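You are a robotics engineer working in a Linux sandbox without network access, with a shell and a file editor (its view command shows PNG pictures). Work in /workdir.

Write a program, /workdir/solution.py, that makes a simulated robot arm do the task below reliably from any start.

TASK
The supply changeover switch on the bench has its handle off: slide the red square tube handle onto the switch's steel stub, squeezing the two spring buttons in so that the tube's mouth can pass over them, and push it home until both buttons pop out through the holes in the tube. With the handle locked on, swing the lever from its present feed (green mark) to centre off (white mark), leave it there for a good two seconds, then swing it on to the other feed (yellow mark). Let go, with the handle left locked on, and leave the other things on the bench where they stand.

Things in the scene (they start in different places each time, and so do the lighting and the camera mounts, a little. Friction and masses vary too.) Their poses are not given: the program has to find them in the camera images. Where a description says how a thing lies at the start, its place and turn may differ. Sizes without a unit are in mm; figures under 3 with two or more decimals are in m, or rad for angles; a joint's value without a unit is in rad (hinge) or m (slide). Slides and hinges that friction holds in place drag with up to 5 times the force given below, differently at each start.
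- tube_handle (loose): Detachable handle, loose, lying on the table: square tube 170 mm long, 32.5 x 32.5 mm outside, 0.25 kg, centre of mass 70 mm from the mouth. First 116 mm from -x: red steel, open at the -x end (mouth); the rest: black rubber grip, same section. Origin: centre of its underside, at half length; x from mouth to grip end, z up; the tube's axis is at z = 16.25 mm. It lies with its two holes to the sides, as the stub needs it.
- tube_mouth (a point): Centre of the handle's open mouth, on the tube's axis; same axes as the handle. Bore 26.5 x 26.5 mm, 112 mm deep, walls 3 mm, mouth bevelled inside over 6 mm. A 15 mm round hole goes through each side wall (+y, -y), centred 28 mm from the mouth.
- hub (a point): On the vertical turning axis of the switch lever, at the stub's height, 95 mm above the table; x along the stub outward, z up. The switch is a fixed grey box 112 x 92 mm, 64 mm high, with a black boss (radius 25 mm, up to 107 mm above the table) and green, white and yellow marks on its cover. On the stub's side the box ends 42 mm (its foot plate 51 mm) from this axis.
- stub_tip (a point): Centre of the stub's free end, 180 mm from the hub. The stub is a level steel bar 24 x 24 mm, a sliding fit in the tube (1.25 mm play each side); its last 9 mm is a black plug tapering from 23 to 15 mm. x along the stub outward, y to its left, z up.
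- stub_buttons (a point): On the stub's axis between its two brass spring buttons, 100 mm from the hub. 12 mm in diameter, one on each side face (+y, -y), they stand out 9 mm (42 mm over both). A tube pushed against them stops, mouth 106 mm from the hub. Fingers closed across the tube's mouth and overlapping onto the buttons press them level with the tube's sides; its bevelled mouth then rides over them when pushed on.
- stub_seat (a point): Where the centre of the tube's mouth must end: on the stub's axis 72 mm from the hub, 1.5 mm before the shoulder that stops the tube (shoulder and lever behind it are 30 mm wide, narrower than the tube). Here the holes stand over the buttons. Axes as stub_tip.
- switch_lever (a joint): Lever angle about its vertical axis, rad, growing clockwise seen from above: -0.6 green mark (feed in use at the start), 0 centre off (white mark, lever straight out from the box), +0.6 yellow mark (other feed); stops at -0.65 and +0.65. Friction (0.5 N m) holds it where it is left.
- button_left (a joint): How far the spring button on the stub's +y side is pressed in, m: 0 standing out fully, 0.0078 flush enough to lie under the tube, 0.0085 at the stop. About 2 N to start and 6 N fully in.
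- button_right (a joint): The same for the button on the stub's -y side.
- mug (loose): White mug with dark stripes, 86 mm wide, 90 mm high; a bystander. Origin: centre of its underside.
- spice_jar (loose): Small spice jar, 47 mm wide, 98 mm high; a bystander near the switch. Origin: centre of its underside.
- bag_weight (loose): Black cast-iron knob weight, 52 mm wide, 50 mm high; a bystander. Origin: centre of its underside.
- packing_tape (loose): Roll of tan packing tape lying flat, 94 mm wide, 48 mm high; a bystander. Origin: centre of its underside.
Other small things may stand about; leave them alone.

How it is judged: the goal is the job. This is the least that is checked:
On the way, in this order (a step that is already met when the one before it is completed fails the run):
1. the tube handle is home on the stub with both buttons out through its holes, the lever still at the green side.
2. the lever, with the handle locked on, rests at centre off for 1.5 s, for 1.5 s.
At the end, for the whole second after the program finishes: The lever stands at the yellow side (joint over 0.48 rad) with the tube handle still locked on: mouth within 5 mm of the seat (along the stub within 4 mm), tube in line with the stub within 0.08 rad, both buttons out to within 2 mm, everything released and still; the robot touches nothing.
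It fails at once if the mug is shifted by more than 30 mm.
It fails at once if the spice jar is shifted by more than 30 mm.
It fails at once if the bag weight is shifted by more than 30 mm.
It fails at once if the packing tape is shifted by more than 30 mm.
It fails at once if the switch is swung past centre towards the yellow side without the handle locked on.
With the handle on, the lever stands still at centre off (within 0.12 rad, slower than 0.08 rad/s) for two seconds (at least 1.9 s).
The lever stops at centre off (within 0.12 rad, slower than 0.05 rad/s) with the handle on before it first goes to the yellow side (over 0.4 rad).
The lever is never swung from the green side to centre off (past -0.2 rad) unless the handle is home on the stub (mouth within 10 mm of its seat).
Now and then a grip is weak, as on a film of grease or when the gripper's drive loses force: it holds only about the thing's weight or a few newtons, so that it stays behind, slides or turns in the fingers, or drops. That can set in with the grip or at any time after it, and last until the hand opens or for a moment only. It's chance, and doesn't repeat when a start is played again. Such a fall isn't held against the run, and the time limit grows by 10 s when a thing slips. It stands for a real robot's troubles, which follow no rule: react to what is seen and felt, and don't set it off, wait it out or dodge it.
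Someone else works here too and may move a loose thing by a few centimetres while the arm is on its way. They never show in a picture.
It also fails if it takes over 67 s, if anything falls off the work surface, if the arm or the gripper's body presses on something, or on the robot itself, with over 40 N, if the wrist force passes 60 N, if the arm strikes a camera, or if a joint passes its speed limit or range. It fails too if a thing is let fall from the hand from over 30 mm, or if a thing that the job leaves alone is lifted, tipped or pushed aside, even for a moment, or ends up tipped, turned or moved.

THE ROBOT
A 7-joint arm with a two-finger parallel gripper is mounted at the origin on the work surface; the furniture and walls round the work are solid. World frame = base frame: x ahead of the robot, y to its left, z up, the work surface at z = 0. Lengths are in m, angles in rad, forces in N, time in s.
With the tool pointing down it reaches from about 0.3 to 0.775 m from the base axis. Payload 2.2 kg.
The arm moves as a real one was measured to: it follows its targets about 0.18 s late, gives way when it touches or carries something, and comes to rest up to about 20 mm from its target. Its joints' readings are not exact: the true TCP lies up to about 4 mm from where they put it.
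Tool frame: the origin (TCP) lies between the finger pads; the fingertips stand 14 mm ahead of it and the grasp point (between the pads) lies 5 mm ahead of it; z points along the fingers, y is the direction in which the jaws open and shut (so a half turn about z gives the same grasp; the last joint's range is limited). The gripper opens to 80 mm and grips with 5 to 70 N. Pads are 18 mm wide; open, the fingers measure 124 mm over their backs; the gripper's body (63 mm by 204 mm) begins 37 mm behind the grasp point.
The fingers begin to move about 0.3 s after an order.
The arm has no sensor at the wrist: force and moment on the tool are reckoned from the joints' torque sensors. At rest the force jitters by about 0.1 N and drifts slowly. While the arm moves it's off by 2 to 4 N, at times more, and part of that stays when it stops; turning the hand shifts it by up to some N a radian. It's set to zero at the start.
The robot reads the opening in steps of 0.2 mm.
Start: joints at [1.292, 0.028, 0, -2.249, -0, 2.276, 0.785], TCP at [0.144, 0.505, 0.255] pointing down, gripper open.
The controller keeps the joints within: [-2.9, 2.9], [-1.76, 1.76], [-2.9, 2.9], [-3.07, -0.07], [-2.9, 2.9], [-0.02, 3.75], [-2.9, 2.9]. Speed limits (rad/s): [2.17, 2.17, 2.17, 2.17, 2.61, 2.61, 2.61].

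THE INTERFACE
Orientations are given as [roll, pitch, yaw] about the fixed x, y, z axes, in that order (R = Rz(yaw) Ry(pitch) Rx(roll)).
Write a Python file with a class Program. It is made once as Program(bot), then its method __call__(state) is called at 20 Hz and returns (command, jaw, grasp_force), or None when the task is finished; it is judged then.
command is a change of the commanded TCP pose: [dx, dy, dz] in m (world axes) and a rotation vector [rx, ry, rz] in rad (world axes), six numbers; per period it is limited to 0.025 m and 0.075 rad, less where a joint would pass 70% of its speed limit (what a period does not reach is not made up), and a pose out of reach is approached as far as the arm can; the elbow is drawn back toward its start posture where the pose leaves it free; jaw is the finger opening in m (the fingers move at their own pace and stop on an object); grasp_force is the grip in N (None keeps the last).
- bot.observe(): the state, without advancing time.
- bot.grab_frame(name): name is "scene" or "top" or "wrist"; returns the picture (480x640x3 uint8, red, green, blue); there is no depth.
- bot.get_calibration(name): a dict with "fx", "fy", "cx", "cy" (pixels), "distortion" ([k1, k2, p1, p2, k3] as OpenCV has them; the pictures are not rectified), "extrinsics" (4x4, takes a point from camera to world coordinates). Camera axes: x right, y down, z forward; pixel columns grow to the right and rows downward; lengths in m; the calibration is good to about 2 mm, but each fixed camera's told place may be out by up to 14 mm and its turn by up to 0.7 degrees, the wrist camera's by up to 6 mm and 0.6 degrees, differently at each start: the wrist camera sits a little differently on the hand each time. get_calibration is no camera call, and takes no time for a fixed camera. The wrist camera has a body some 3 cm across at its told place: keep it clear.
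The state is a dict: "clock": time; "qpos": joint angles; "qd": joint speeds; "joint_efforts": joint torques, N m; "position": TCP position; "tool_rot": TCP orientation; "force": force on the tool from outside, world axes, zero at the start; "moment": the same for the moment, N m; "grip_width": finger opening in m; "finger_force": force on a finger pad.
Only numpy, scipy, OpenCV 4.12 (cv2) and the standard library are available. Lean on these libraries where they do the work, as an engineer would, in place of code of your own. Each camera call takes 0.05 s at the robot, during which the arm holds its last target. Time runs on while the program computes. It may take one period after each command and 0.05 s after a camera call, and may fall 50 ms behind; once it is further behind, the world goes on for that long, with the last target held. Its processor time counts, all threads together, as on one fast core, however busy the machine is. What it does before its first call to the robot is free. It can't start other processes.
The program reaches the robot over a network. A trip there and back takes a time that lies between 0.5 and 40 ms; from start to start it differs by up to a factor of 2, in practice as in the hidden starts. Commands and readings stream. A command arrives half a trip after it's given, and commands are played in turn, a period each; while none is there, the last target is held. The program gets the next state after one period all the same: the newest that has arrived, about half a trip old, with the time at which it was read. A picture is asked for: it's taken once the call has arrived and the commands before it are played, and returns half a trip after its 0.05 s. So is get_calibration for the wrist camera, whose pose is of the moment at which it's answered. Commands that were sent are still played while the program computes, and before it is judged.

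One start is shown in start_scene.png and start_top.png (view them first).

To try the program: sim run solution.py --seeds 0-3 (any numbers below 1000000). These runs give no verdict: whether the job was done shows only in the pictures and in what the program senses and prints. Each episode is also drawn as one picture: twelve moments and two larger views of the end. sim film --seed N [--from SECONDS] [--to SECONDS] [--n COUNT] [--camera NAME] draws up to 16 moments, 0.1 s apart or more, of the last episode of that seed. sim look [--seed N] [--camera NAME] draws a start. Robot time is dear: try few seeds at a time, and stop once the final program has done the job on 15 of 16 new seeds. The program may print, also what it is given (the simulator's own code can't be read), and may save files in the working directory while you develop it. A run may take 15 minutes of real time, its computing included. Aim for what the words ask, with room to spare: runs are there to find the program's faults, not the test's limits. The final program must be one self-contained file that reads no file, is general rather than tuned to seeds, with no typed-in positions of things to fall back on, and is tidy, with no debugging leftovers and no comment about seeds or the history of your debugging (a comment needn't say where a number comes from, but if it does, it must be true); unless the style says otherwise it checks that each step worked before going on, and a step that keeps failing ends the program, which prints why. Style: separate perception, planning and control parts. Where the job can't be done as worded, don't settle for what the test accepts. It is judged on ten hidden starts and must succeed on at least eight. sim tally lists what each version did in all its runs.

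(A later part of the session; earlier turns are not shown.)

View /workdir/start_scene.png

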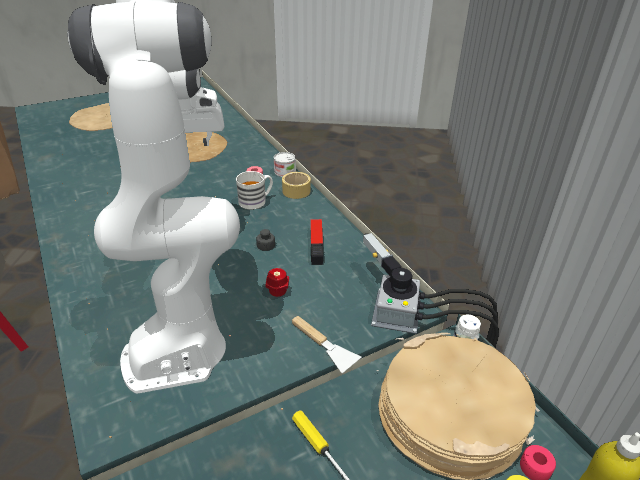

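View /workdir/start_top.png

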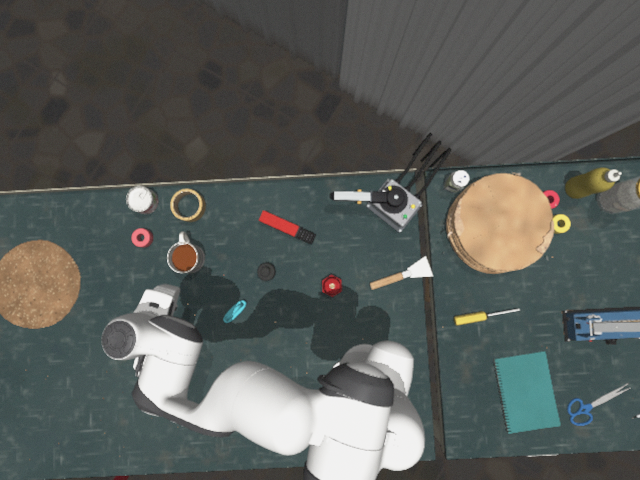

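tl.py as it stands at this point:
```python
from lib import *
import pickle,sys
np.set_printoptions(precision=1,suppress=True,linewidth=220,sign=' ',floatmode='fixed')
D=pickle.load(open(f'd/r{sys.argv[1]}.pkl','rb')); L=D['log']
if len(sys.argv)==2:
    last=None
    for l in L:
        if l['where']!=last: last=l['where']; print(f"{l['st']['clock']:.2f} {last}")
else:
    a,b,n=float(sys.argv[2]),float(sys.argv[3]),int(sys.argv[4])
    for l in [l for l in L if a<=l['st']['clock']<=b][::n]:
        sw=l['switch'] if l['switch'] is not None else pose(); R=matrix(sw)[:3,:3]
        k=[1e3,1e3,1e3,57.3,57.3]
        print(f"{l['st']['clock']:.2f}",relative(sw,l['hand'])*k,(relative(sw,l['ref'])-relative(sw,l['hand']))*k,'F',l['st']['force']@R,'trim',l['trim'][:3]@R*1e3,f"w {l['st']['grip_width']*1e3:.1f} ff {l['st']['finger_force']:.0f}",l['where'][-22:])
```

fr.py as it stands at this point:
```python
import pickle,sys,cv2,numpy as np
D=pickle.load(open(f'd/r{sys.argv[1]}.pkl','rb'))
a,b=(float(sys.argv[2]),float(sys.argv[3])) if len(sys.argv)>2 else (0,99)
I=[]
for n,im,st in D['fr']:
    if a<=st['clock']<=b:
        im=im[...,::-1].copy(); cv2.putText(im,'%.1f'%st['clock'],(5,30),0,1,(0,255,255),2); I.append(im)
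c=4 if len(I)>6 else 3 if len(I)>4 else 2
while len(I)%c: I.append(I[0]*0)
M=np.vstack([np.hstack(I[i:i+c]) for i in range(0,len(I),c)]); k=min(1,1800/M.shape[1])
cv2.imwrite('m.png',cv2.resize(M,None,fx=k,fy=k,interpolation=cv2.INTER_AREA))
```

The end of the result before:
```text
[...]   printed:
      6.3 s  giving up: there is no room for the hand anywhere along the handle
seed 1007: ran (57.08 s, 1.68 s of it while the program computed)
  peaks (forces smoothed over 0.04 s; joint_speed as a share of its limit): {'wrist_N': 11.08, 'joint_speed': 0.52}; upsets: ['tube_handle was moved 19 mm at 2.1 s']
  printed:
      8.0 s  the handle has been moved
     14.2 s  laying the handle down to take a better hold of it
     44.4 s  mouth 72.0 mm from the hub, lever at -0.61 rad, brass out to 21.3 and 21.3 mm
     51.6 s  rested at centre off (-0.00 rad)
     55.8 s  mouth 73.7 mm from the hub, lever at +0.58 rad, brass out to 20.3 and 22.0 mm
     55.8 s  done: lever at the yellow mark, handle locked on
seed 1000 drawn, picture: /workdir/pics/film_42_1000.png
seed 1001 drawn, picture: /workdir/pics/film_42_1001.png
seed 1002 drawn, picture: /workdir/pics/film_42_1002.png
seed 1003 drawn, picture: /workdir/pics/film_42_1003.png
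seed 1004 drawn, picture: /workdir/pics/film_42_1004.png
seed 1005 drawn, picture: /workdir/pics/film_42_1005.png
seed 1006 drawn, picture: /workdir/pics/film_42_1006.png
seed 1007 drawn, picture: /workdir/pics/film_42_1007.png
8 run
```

```bash
cd /workdir; wc -l src/*; mv d/r* old/; for s in 1000 1004 1006 1007; do sim run dev.py --seeds $s > o$s.txt & done; wait; cat o100[0467].txt | grep -v -e drawn -e brass; sim film --seed 1006 --camera top --n 2
```

```text
   81 src/a_head.py
  160 src/b_view.py
  231 src/c_percep.py
  191 src/d_plan.py
  195 src/e_ctrl.py
  393 src/f_task.py
 1251 total
seed 1000: ran (51.01 s, 1.43 s of it while the program computed)
  peaks (forces smoothed over 0.04 s; joint_speed as a share of its limit): {'wrist_N': 11.47, 'joint_speed': 0.48}; upsets: ['tube_handle was moved 30 mm at 2.2 s']
  printed:
     10.7 s  laying the handle down to take a better hold of it
     45.5 s  rested at centre off (-0.00 rad)
     49.6 s  done: lever at the yellow mark, handle locked on
    key 11788 mount [ 81.2 -15.2  76.8] bench_z -0.8 shift [-6. -7.  0.]
1 run
seed 1004: ran (62.37 s, 1.59 s of it while the program computed)
  peaks (forces smoothed over 0.04 s; joint_speed as a share of its limit): {'wrist_N': 10.55, 'joint_speed': 0.52}; upsets: ['tube_handle was moved 32 mm at 2.7 s']
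  printed:
     11.9 s  the fingers have no good hold of the handle
     21.6 s  laying the handle down to take a better hold of it
     56.9 s  rested at centre off (-0.00 rad)
     60.9 s  done: lever at the yellow mark, handle locked on
    key 33578 mount [ 83.4 -15.2  73.2] bench_z -1.1 shift [ 9. 13.  0.]
1 run
seed 1006: ran (7.92 s, 0.99 s of it while the program computed)
  peaks (forces smoothed over 0.04 s; joint_speed as a share of its limit): {'wrist_N': 1.11, 'joint_speed': 0.34}; upsets: ['tube_handle was moved 27 mm at 5.0 s']
  printed:
      6.3 s  giving up: there is no room for the hand anywhere along the handle
    key 82593 mount [ 78.3 -17.8  83.2] bench_z -0.6 shift [ 4. -3.  0.]
1 run
seed 1007: ran (72.48 s, 1.77 s of it while the program computed)
  peaks (forces smoothed over 0.04 s; joint_speed as a share of its limit): {'wrist_N': 11.12, 'joint_speed': 0.51}; upsets: ['tube_handle was moved 19 mm at 2.1 s']
  printed:
      8.0 s  the handle has been moved
     14.2 s  laying the handle down to take a better hold of it
    key 72352 mount [ 77.2 -17.6  79.7] bench_z -1.0 shift [9. 5. 0.]
     67.0 s  rested at centre off (-0.00 rad)
     71.0 s  done: lever at the yellow mark, handle locked on
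    key 72352 mount [ 77.2 -17.6  79.7] bench_z -1.0 shift [9. 5. 0.]
1 run
picture: /workdir/pics/part_1_1006.png
```

```bash
cd /workdir; cat o1007.txt; python3 tl.py 72352 | awk '$1>30' | paste - - ; python3 tl.py 33578 10.5 12 2 | cut -c1-170; python3 tl.py 33578 | awk '$1<36' | paste - - ; python3 fr.py 33578 5 23; cp m.png ma.png; python3 fr.py 82593; cp m.png mb.png; python3 fr.py 72352 4 15
```

View /workdir/ma.png

View /workdir/mb.png

View /workdir/m.png

```text
seed 1007: ran (72.48 s, 1.77 s of it while the program computed)
  peaks (forces smoothed over 0.04 s; joint_speed as a share of its limit): {'wrist_N': 11.12, 'joint_speed': 0.51}; upsets: ['tube_handle was moved 19 mm at 2.1 s']
  printed:
      8.0 s  the handle has been moved
     14.2 s  laying the handle down to take a better hold of it
     39.0 s  mouth 106.5 mm from the hub, lever at -0.61 rad, brass out to 0.0 and 0.0 mm
     43.2 s  mouth 107.1 mm from the hub, lever at -0.60 rad, brass out to 0.0 and 0.0 mm
     48.4 s  mouth 111.8 mm from the hub, lever at -0.60 rad, brass out to 0.0 and 0.0 mm
     54.0 s  mouth 106.6 mm from the hub, lever at -0.60 rad, brass out to 0.0 and 0.0 mm
     59.8 s  mouth 71.8 mm from the hub, lever at -0.60 rad, brass out to 21.8 and 21.0 mm
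    key 72352 mount [ 77.2 -17.6  79.7] bench_z -1.0 shift [9. 5. 0.]
     67.0 s  rested at centre off (-0.00 rad)
     71.0 s  mouth 73.9 mm from the hub, lever at +0.58 rad, brass out to 20.5 and 22.0 mm
     71.0 s  done: lever at the yellow mark, handle locked on
    key 72352 mount [ 77.2 -17.6  79.7] bench_z -1.0 shift [9. 5. 0.]
seed 1007 drawn, picture: /workdir/pics/film_43_1007.png
1 run
30.39 put_on_stub/insert/carry/move	32.64 put_on_stub/insert/move
34.89 put_on_stub/insert/slide_to_buttons/move	36.23 put_on_stub/insert/slide_to_buttons/press
36.88 put_on_stub/insert/slide_to_buttons/wait	37.03 put_on_stub/insert/open
37.73 lock/inspect/move	38.77 lock/inspect/wrist/come_to_rest
38.92 lock/take_on_stub/move	40.17 lock/take_on_stub/close/wait
41.22 lock/push_home/press	41.27 lock/push_home/wait
41.37 lock/open	41.97 lock/inspect/move
42.92 lock/inspect/wrist/come_to_rest	43.12 lock/take_on_stub/move
44.82 lock/take_on_stub/close/wait	45.87 lock/push_home/press
46.32 lock/push_home/wait	46.42 lock/open
47.02 lock/inspect/move	47.97 lock/inspect/wrist/come_to_rest
48.27 lock/take_on_stub/move	50.27 lock/take_on_stub/close/wait
51.32 lock/slide_to_buttons/move	51.47 lock/slide_to_buttons/press
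51.87 lock/slide_to_buttons/wait	52.02 lock/open
52.62 lock/inspect/move	53.62 lock/inspect/wrist/come_to_rest
53.87 lock/take_on_stub/move	55.56 lock/take_on_stub/close/wait
56.56 lock/push_home/press	57.61 lock/push_home/wait
57.96 lock/open	58.56 lock/inspect/move
59.56 lock/inspect/wrist/come_to_rest	59.66 throw/take_on_stub/move
61.60 throw/take_on_stub/close/wait	62.60 throw/swing
64.30 throw/swing/wait	64.60 throw/dwell/wait
67.00 throw/swing	68.70 throw/swing/wait
69.00 throw/open	69.60 throw/inspect/move
70.75 throw/inspect/wrist/come_to_rest	70.90 
10.54 [270.4  14.5 -32.7 136.1  -0.1] [  0.8   1.2 -22.0   0.1   0.1] F [ 3.9  2.0  4.4] trim [-0.1 -3.2  4.4] w 62.0 ff 0 _for_tube/descend/move
10.64 [270.8  15.0 -38.8 136.1  -0.2] [  0.6   0.9 -21.2   0.1   0.2] F [ 4.7  1.6  2.6] trim [-0.1 -3.2  4.3] w 62.0 ff 0 _for_tube/descend/move
10.74 [271.1  15.6 -46.3 136.1  -0.2] [  0.4   0.5 -17.3   0.1   0.2] F [ 4.2  2.2  3.1] trim [-0.2 -3.3  4.2] w 62.0 ff 0 _for_tube/descend/move
10.84 [271.2  16.1 -53.8 136.1  -0.2] [  0.4   0.1 -11.9   0.1   0.2] F [ 2.9  2.3  2.7] trim [-0.2 -3.4  4.2] w 62.0 ff 0 _for_tube/descend/move
10.94 [271.4  16.4 -59.9 136.1  -0.2] [ 0.3 -0.1 -6.9  0.1  0.2] F [ 3.7  2.3  2.0] trim [-0.2 -3.5  4.1] w 62.0 ff 0 _for_tube/descend/move
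11.04 [271.5  16.3 -64.1 136.1  -0.2] [ 0.2  0.1 -3.1  0.0  0.2] F [ 3.4  1.8  2.5] trim [-0.2 -3.5  4.1] w 62.0 ff 0 _for_tube/descend/move
11.14 [271.6  16.0 -66.4 136.1  -0.2] [ 0.0  0.3 -0.8  0.0  0.2] F [ 3.8  1.7  2.7] trim [-0.2 -3.5  4.2] w 62.0 ff 0 n_stub/pick/close/wait
11.24 [271.7  15.7 -67.2 136.1  -0.1] [-0.1  0.6 -0.0  0.0  0.1] F [ 3.4  2.4  3.3] trim [-0.2 -3.5  4.2] w 62.0 ff 0 n_stub/pick/close/wait
11.34 [271.9  15.3 -67.1 136.2   0.0] [-0.2  1.0 -0.1  0.0 -0.0] F [ 3.6  2.6  3.3] trim [-0.2 -3.5  4.2] w 62.0 ff 0 n_stub/pick/close/wait
11.44 [272.0  15.2 -67.1 136.2   0.1] [-0.3  1.2 -0.2  0.0 -0.1] F [ 3.6  2.4  3.1] trim [-0.2 -3.5  4.2] w 62.0 ff 0 n_stub/pick/close/wait
11.54 [272.0  15.1 -67.0 136.2   0.1] [-0.3  1.2 -0.2  0.0 -0.1] F [ 3.7  2.4  3.0] trim [-0.2 -3.5  4.2] w 59.2 ff 0 n_stub/pick/close/wait
11.64 [272.0  15.1 -67.0 136.2   0.1] [-0.3  1.2 -0.2  0.0 -0.1] F [ 3.5  2.4  3.1] trim [-0.2 -3.5  4.2] w 50.4 ff 0 n_stub/pick/close/wait
11.74 [272.0  15.1 -67.0 136.2   0.1] [-0.4  1.2 -0.2 -0.0 -0.1] F [ 4.5  2.8  3.3] trim [-0.2 -3.5  4.2] w 40.6 ff 10 n_stub/pick/close/wait
11.84 [272.0  15.1 -67.0 136.2   0.1] [-0.4  1.2 -0.2 -0.0 -0.1] F [ 3.7  2.3  3.0] trim [-0.2 -3.5  4.2] w 39.0 ff 48 n_stub/pick/close/wait
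11.94 [272.0  15.1 -67.0 136.2   0.1] [-0.4  1.2 -0.2 -0.0 -0.1] F [ 3.6  2.3  3.1] trim [-0.2 -3.5  4.2] w 39.0 ff 48 put_on_stub/pick/open
0.03 survey/move	3.46 survey/wrist/come_to_rest
3.61 survey/move	4.56 survey/wrist/come_to_rest
5.01 put_on_stub/pick/reach_for_tube/move	7.35 put_on_stub/pick/reach_for_tube/wrist/come_to_rest
7.40 put_on_stub/pick/reach_for_tube/descend/move	11.14 put_on_stub/pick/close/wait
11.89 put_on_stub/pick/open	12.39 put_on_stub/pick/reach_for_tube/rise/move
13.49 put_on_stub/pick/reach_for_tube/move	13.64 put_on_stub/pick/reach_for_tube/descend/move
19.91 put_on_stub/pick/close/wait	20.76 put_on_stub/pick/move
21.46 put_on_stub/lay_down/carry/move	23.36 put_on_stub/lay_down/move
24.21 put_on_stub/lay_down/open	24.81 put_on_stub/pick/reach_for_tube/rise/move
25.91 put_on_stub/pick/reach_for_tube/move	29.01 put_on_stub/pick/reach_for_tube/wrist/come_to_rest
29.06 put_on_stub/pick/reach_for_tube/descend/move	31.88 put_on_stub/pick/close/wait
32.73 put_on_stub/pick/move	33.43 put_on_stub/insert/carry/move
35.88 put_on_stub/insert/move
```

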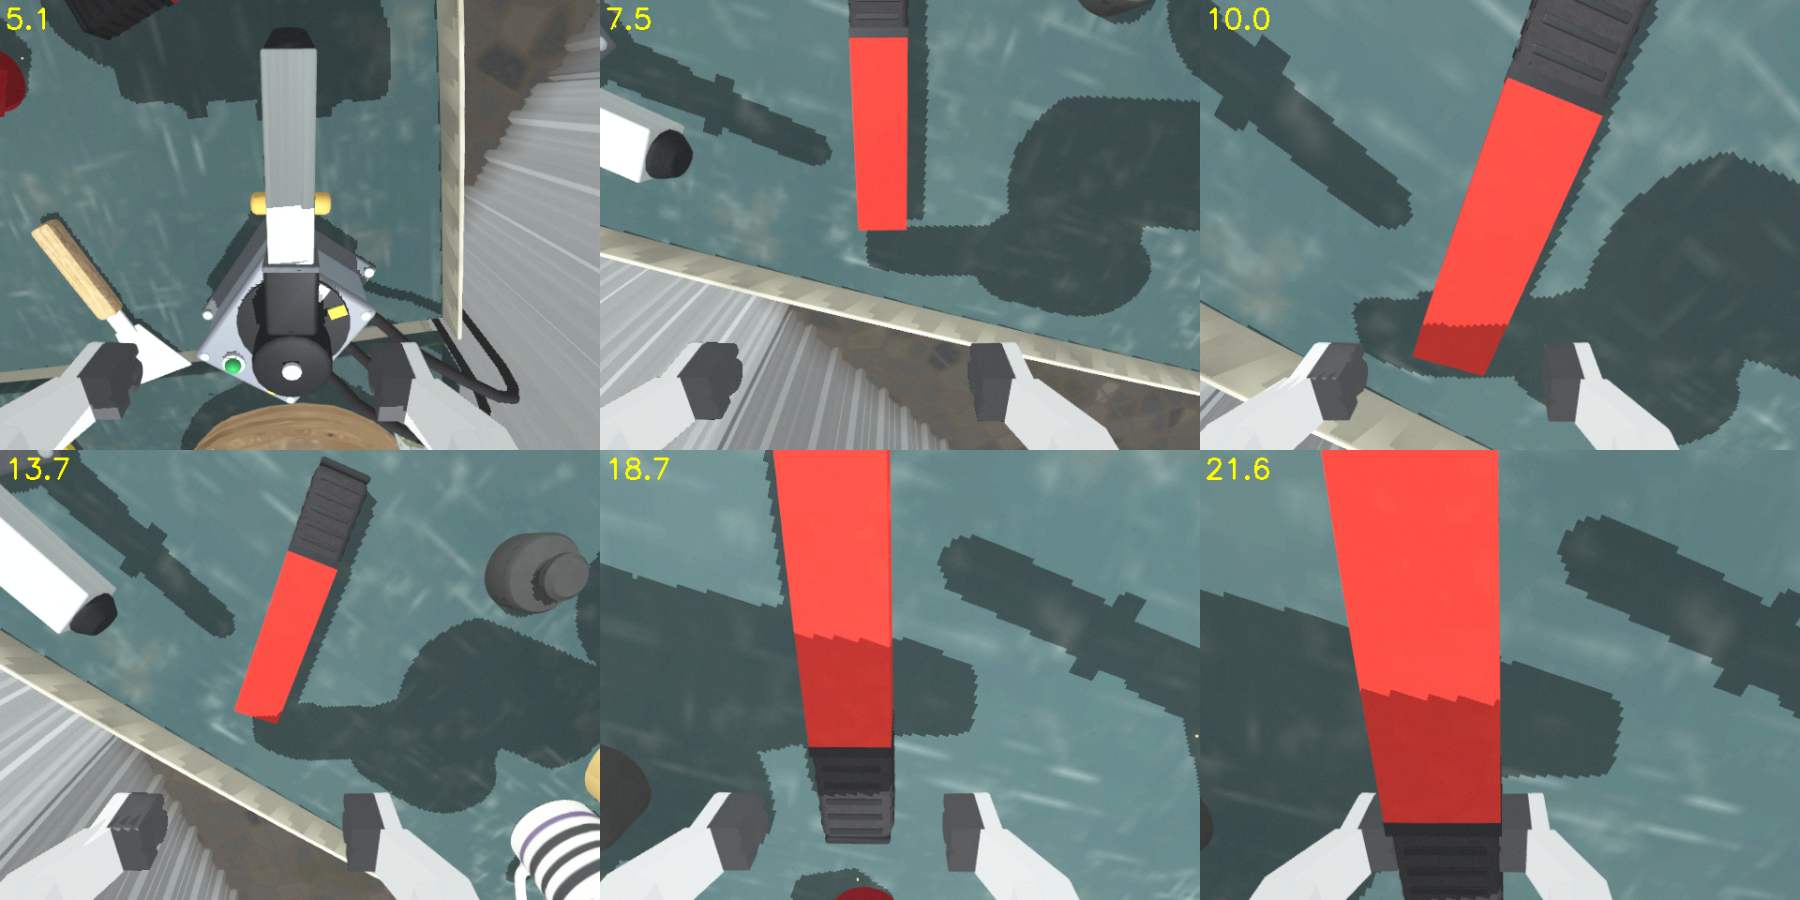

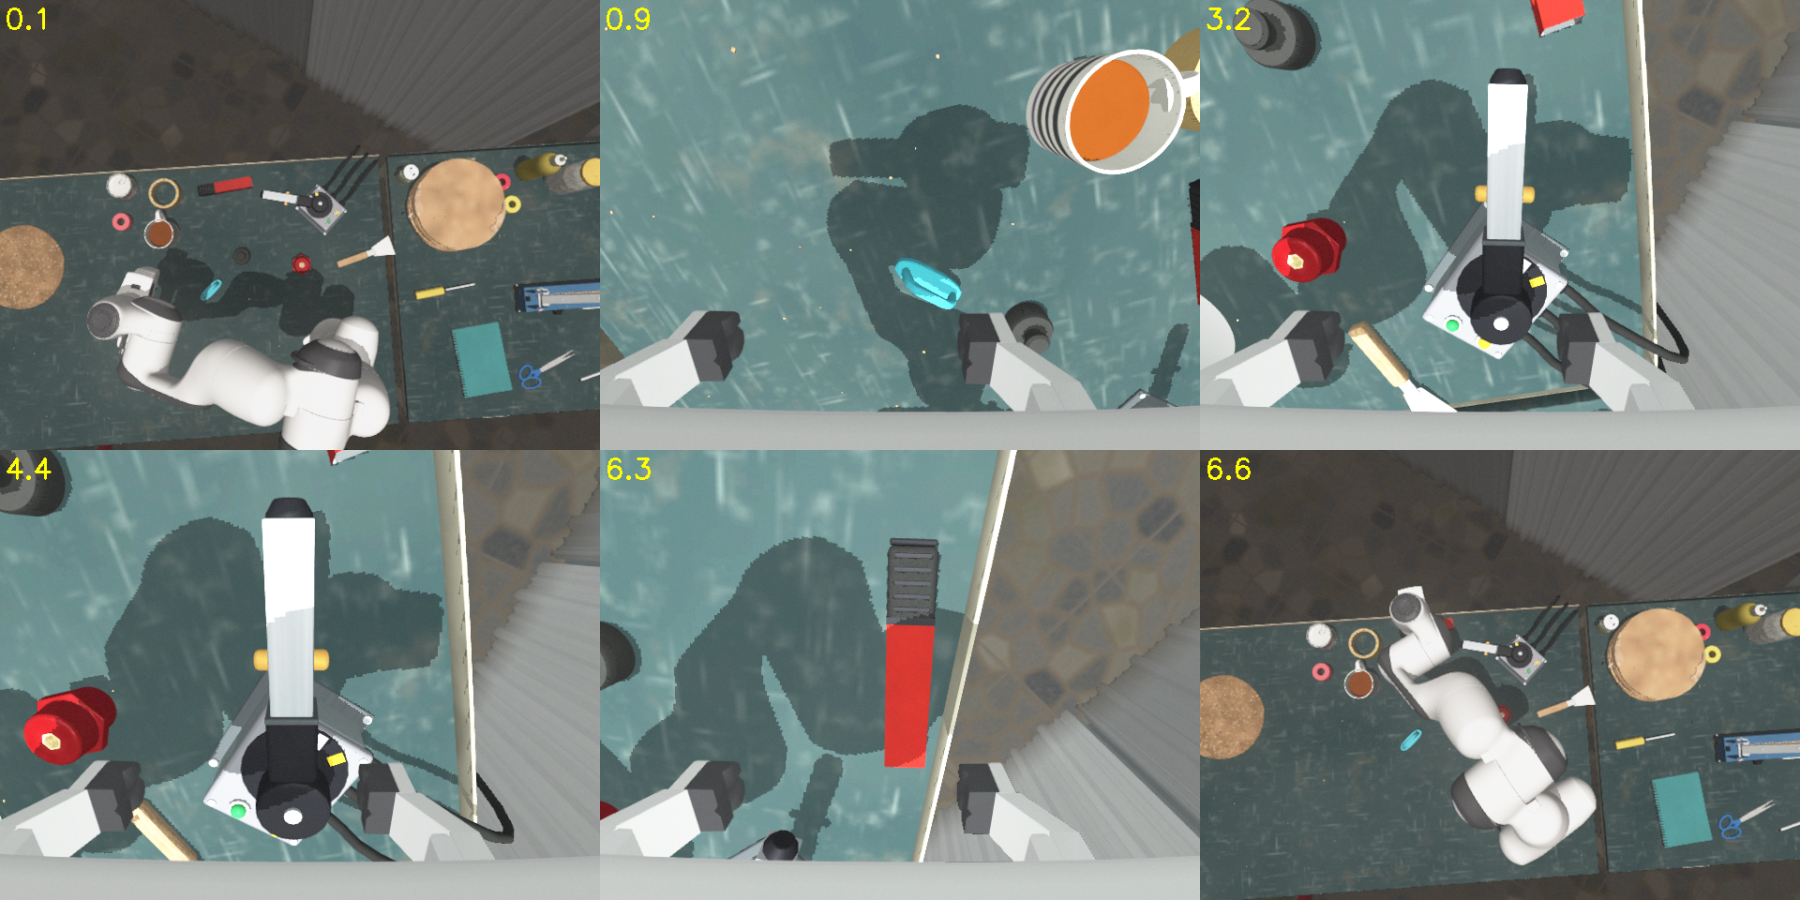

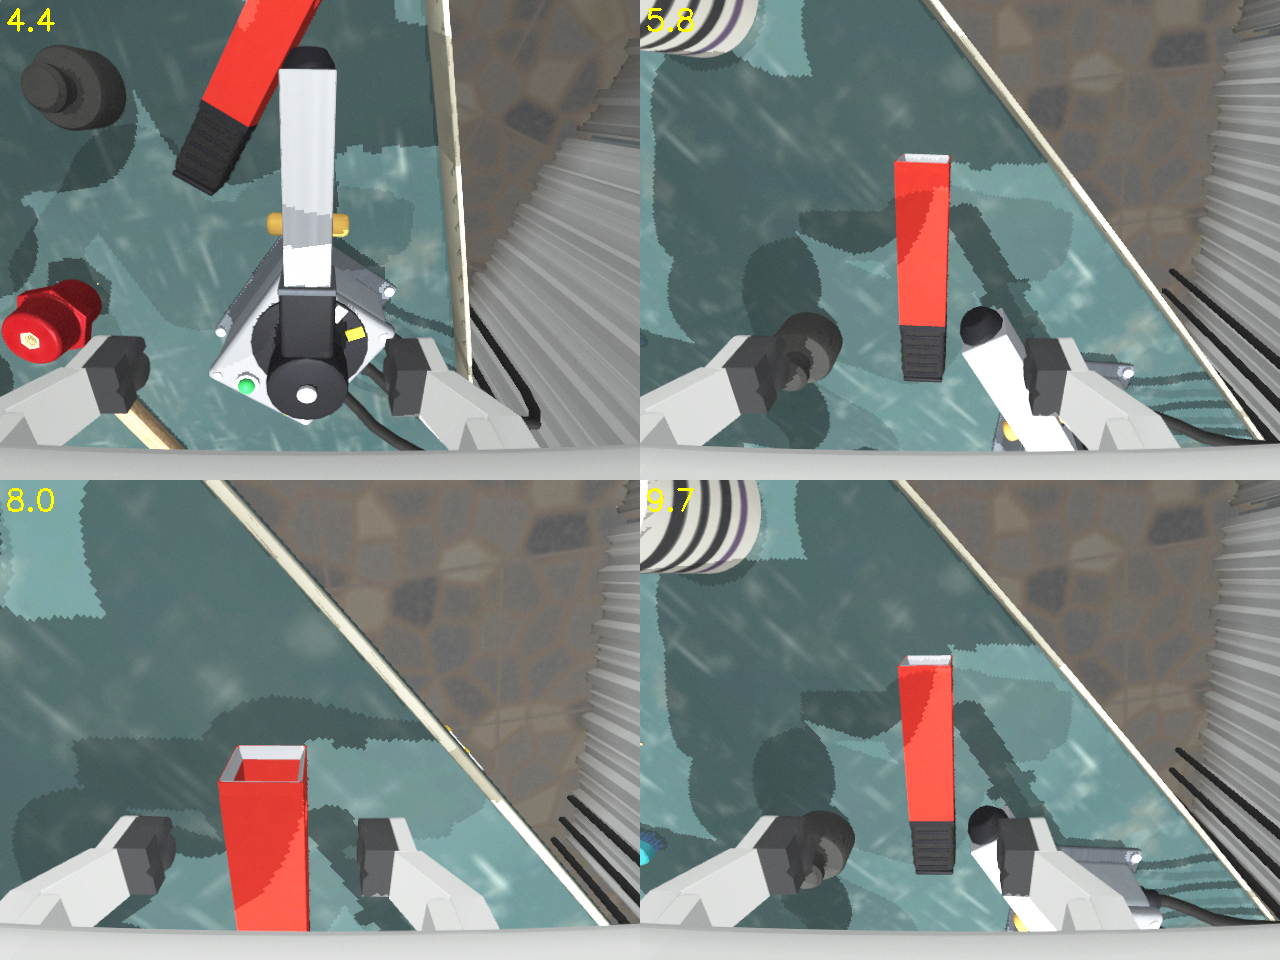

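```bash
cd /workdir; python3 tl.py 72352 45.7 46.6 1 | cut -c1-170; cat > a11.py <<'E'
from lib import *
import pickle
np.set_printoptions(precision=1,suppress=True,linewidth=200)
def V(c):
    v=View.__new__(View);v.k=c[2];v.camera=c[3];v.rgb=c[1].astype(np.float32);return v
D=pickle.load(open('d/r82593.pkl','rb'));C=D['calls'];l=D['log'][-1];tb,sw=l['tube'],l['switch'];print(tb*1e3,[c[0] for c in C])
vs=[V(c) for c in C if c[0] in('measure_switch','find_tube')]+[V([c for c in C if c[0]=='spot_switch'][-1])]
# colour profile across the rim, per view, on the plane z=0
for v,y in zip(vs,(sw[1]+.08,sw[1]+.25,sw[1]+.08)):
    xs=np.arange(.52,.68,.002);u=v.project(np.c_[xs,np.full(len(xs),y),np.zeros(len(xs))]).round().astype(int)
    print('cam',v.camera[:3,3]*1e3); print([(int(x*1e3),*v.rgb[b,a].astype(int).tolist()) for x,(a,b) in zip(xs,u) if 0<=a<640 and .55<x<.64])
top=V(C[0]); G=OBSTACLE_GRID; top.camera=top.camera.copy(); top.camera[:2,3]+=[.004,-.003]
low,tall=obstacle_masks(top,G,[c for c in C if c[0]=='spot_tube'][0][6]+pose(.004,-.003),sw)
r=int((sw[1]+.25-G.y0)/G.step);print([int((G.x0+i*G.step)*1e3) for i in np.nonzero(np.diff(low[r].astype(int)))[0]+1])
E
python3 a11.py
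```

```text
45.72 [105.4   1.2   6.6  -0.1  -0.1] [-0.4 -1.2 -1.6  0.1  0.1] F [ 0.2  0.0  1.2] trim [ 0.5 -1.0  4.0] w 31.8 ff 60 ake_on_stub/close/wait
45.77 [105.4   1.2   6.6  -0.1  -0.1] [-0.4 -1.2 -1.6  0.1  0.1] F [ 0.4  0.1  1.2] trim [ 0.5 -1.0  4.0] w 31.8 ff 60 ake_on_stub/close/wait
45.82 [105.4   1.2   6.6  -0.1  -0.1] [-0.4 -1.2 -1.6  0.1  0.1] F [ 0.5  0.1  1.1] trim [ 0.5 -1.0  4.0] w 31.8 ff 60 ake_on_stub/close/wait
45.87 [105.4   1.2   6.6  -0.1  -0.1] [-2.7 -1.2 -1.6  0.1  0.1] F [ 0.5  0.1  1.2] trim [ 0.5 -1.0  4.0] w 31.8 ff 60 lock/push_home/press
45.92 [105.4   1.2   6.6  -0.1  -0.1] [-4.9 -1.2 -1.6  0.1  0.1] F [ 0.5  0.1  1.2] trim [ 0.5 -1.0  4.0] w 31.8 ff 60 lock/push_home/press
45.97 [105.4   1.2   6.6  -0.1  -0.1] [-7.2 -1.2 -1.6  0.1  0.1] F [ 0.5  0.0  1.2] trim [ 0.5 -1.0  4.0] w 31.8 ff 60 lock/push_home/press
46.02 [105.4   1.2   6.6  -0.1  -0.1] [-9.4 -1.2 -1.6  0.1  0.1] F [ 1.5  0.3  1.3] trim [ 0.5 -1.0  4.0] w 31.8 ff 60 lock/push_home/press
46.07 [105.3   1.1   6.6  -0.1  -0.2] [-11.6  -1.1  -1.6   0.1   0.2] F [ 2.4  1.0  2.4] trim [ 0.5 -1.0  4.0] w 31.8 ff 60 lock/push_home/press
46.12 [105.3   1.1   6.6  -0.1  -0.2] [-13.8  -1.1  -1.6   0.1   0.2] F [ 4.0  0.8  1.6] trim [ 0.5 -1.0  4.0] w 31.8 ff 60 lock/push_home/press
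46.17 [105.2   1.1   6.6  -0.1  -0.3] [-16.0  -1.1  -1.6   0.1   0.3] F [ 5.0  0.5  1.5] trim [ 0.5 -1.0  4.0] w 31.8 ff 60 lock/push_home/press
46.22 [105.1   1.2   6.5  -0.2  -0.4] [-18.1  -1.2  -1.5   0.2   0.4] F [ 6.1  0.6  1.6] trim [ 0.5 -1.0  4.0] w 31.8 ff 60 lock/push_home/press
46.27 [105.0   1.2   6.5  -0.2  -0.5] [-20.3  -1.2  -1.5   0.2   0.5] F [ 7.2  0.6  1.2] trim [ 0.5 -1.0  4.0] w 31.8 ff 60 lock/push_home/press
46.32 [104.7   1.3   6.5  -0.1  -0.6] [ 0.0  0.0  0.0  0.0  0.0] F [ 3.1  0.3  2.9] trim [ 0.5 -1.0  4.0] w 31.8 ff 45 lock/push_home/wait
46.37 [102.3   1.4   6.2  -0.1  -0.5] [ 2.4 -0.2  0.3  0.0 -0.0] F [ 3.2  0.7  2.5] trim [ 0.5 -1.0  4.0] w 32.2 ff 21 lock/push_home/wait
46.42 [98.8  1.3  5.9 -0.2 -0.5] [ 5.9 -0.0  0.6  0.1 -0.1] F [ 7.9  1.0  1.3] trim [ 0.5 -1.0  4.0] w 31.3 ff 60 lock/open
46.47 [96.9  0.8  6.1 -0.2 -0.5] [ 7.8  0.5  0.4  0.1 -0.1] F [ 2.8  0.7  0.2] trim [ 0.5 -1.0  4.0] w 30.9 ff 60 lock/open
46.52 [97.4  0.9  6.2 -0.2 -0.5] [ 7.3  0.4  0.3  0.1 -0.0] F [-0.7 -0.4  1.1] trim [ 0.5 -1.0  4.0] w 30.9 ff 60 lock/open
46.57 [98.0  1.3  6.2 -0.1 -0.5] [ 6.7  0.0  0.3 -0.0 -0.0] F [-3.4 -0.7  1.5] trim [ 0.5 -1.0  4.0] w 31.1 ff 60 lock/open
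[ 525.8  247.7   15.6 1717.2    0. ] ['spot_switch', 'spot_tube', 'spot_switch', 'camera_offset', 'spot_switch', 'measure_switch', 'find_tube', 'hole_on_top']
cam [456.1 202.2 266. ]
[(552, 64, 87, 89), (554, 63, 87, 87), (556, 62, 85, 85), (558, 63, 86, 87), (560, 64, 87, 87), (562, 69, 95, 95), (564, 98, 135, 135), (566, 112, 129, 120), (568, 135, 135, 119), (570, 143, 143, 126), (572, 150, 150, 130), (574, 158, 157, 138), (576, 164, 163, 144), (578, 171, 170, 150), (580, 198, 194, 169), (582, 255, 255, 251), (584, 253, 252, 243), (586, 104, 105, 99), (588, 105, 105, 99), (590, 104, 103, 99), (592, 105, 103, 98), (594, 112, 107, 99), (596, 107, 104, 92), (598, 112, 106, 94), (600, 114, 105, 96), (602, 112, 104, 95), (604, 113, 106, 97), (606, 116, 108, 98), (608, 114, 108, 97), (610, 115, 108, 99), (612, 110, 106, 99), (614, 110, 107, 101), (616, 108, 104, 98), (618, 108, 106, 99), (620, 109, 106, 100), (622, 111, 110, 100), (624, 109, 108, 102), (626, 118, 118, 112), (628, 128, 129, 124), (630, 134, 134, 131), (632, 136, 138, 134), (634, 140, 140, 139), (636, 141, 144, 140), (638, 144, 146, 145)]
cam [491.8 408.8 249.4]
[(552, 75, 98, 99), (554, 136, 138, 124), (556, 142, 140, 124), (558, 144, 142, 126), (560, 145, 141, 128), (562, 207, 205, 181), (564, 231, 229, 208), (566, 127, 129, 117), (568, 115, 116, 108), (570, 117, 117, 108), (572, 117, 115, 106), (574, 119, 114, 107), (576, 122, 117, 107), (578, 118, 116, 106), (580, 120, 118, 108), (582, 115, 114, 105), (584, 115, 114, 106), (586, 118, 118, 109), (588, 119, 115, 107), (590, 122, 116, 106), (592, 123, 116, 104), (594, 119, 112, 101), (596, 120, 114, 103), (598, 120, 115, 104), (600, 118, 112, 101), (602, 119, 113, 102), (604, 119, 113, 103), (606, 119, 113, 103), (608, 120, 114, 104), (610, 121, 115, 102), (612, 118, 113, 101), (614, 119, 116, 106), (616, 120, 117, 111), (618, 115, 115, 108), (620, 110, 111, 106), (622, 113, 113, 108), (624, 114, 112, 108), (626, 109, 111, 105), (628, 112, 113, 108), (630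, 113, 115, 109), (632, 117, 115, 107), (634, 119, 115, 106), (636, 122, 115, 104), (638, 121, 114, 100)]
cam [448.7 207.4 315.3]
[(552, 64, 85, 85), (554, 64, 87, 89), (556, 64, 87, 89), (558, 64, 86, 87), (560, 64, 86, 88), (562, 66, 88, 89), (564, 66, 91, 91), (566, 99, 135, 135), (568, 130, 130, 113), (570, 141, 140, 123), (572, 150, 147, 129), (574, 157, 157, 137), (576, 168, 165, 146), (578, 169, 166, 145), (580, 236, 234, 213), (582, 255, 255, 251), (584, 132, 128, 114), (586, 109, 106, 100), (588, 107, 107, 96), (590, 110, 105, 99), (592, 108, 108, 101), (594, 107, 104, 100), (596, 108, 105, 99), (598, 108, 107, 99), (600, 108, 105, 98), (602, 108, 106, 101), (604, 106, 103, 98), (606, 110, 105, 95), (608, 112, 106, 94), (610, 113, 105, 94), (612, 111, 107, 97), (614, 111, 106, 99), (616, 105, 103, 100), (618, 107, 106, 101), (620, 107, 106, 101), (622, 106, 105, 97), (624, 108, 105, 96), (626, 114, 106, 97), (628, 114, 107, 93), (630, 114, 107, 93), (632, 112, 105, 94), (634, 111, 107, 97), (636, 110, 106, 99), (638, 108, 105, 99)]
[250, 294, 558]
```

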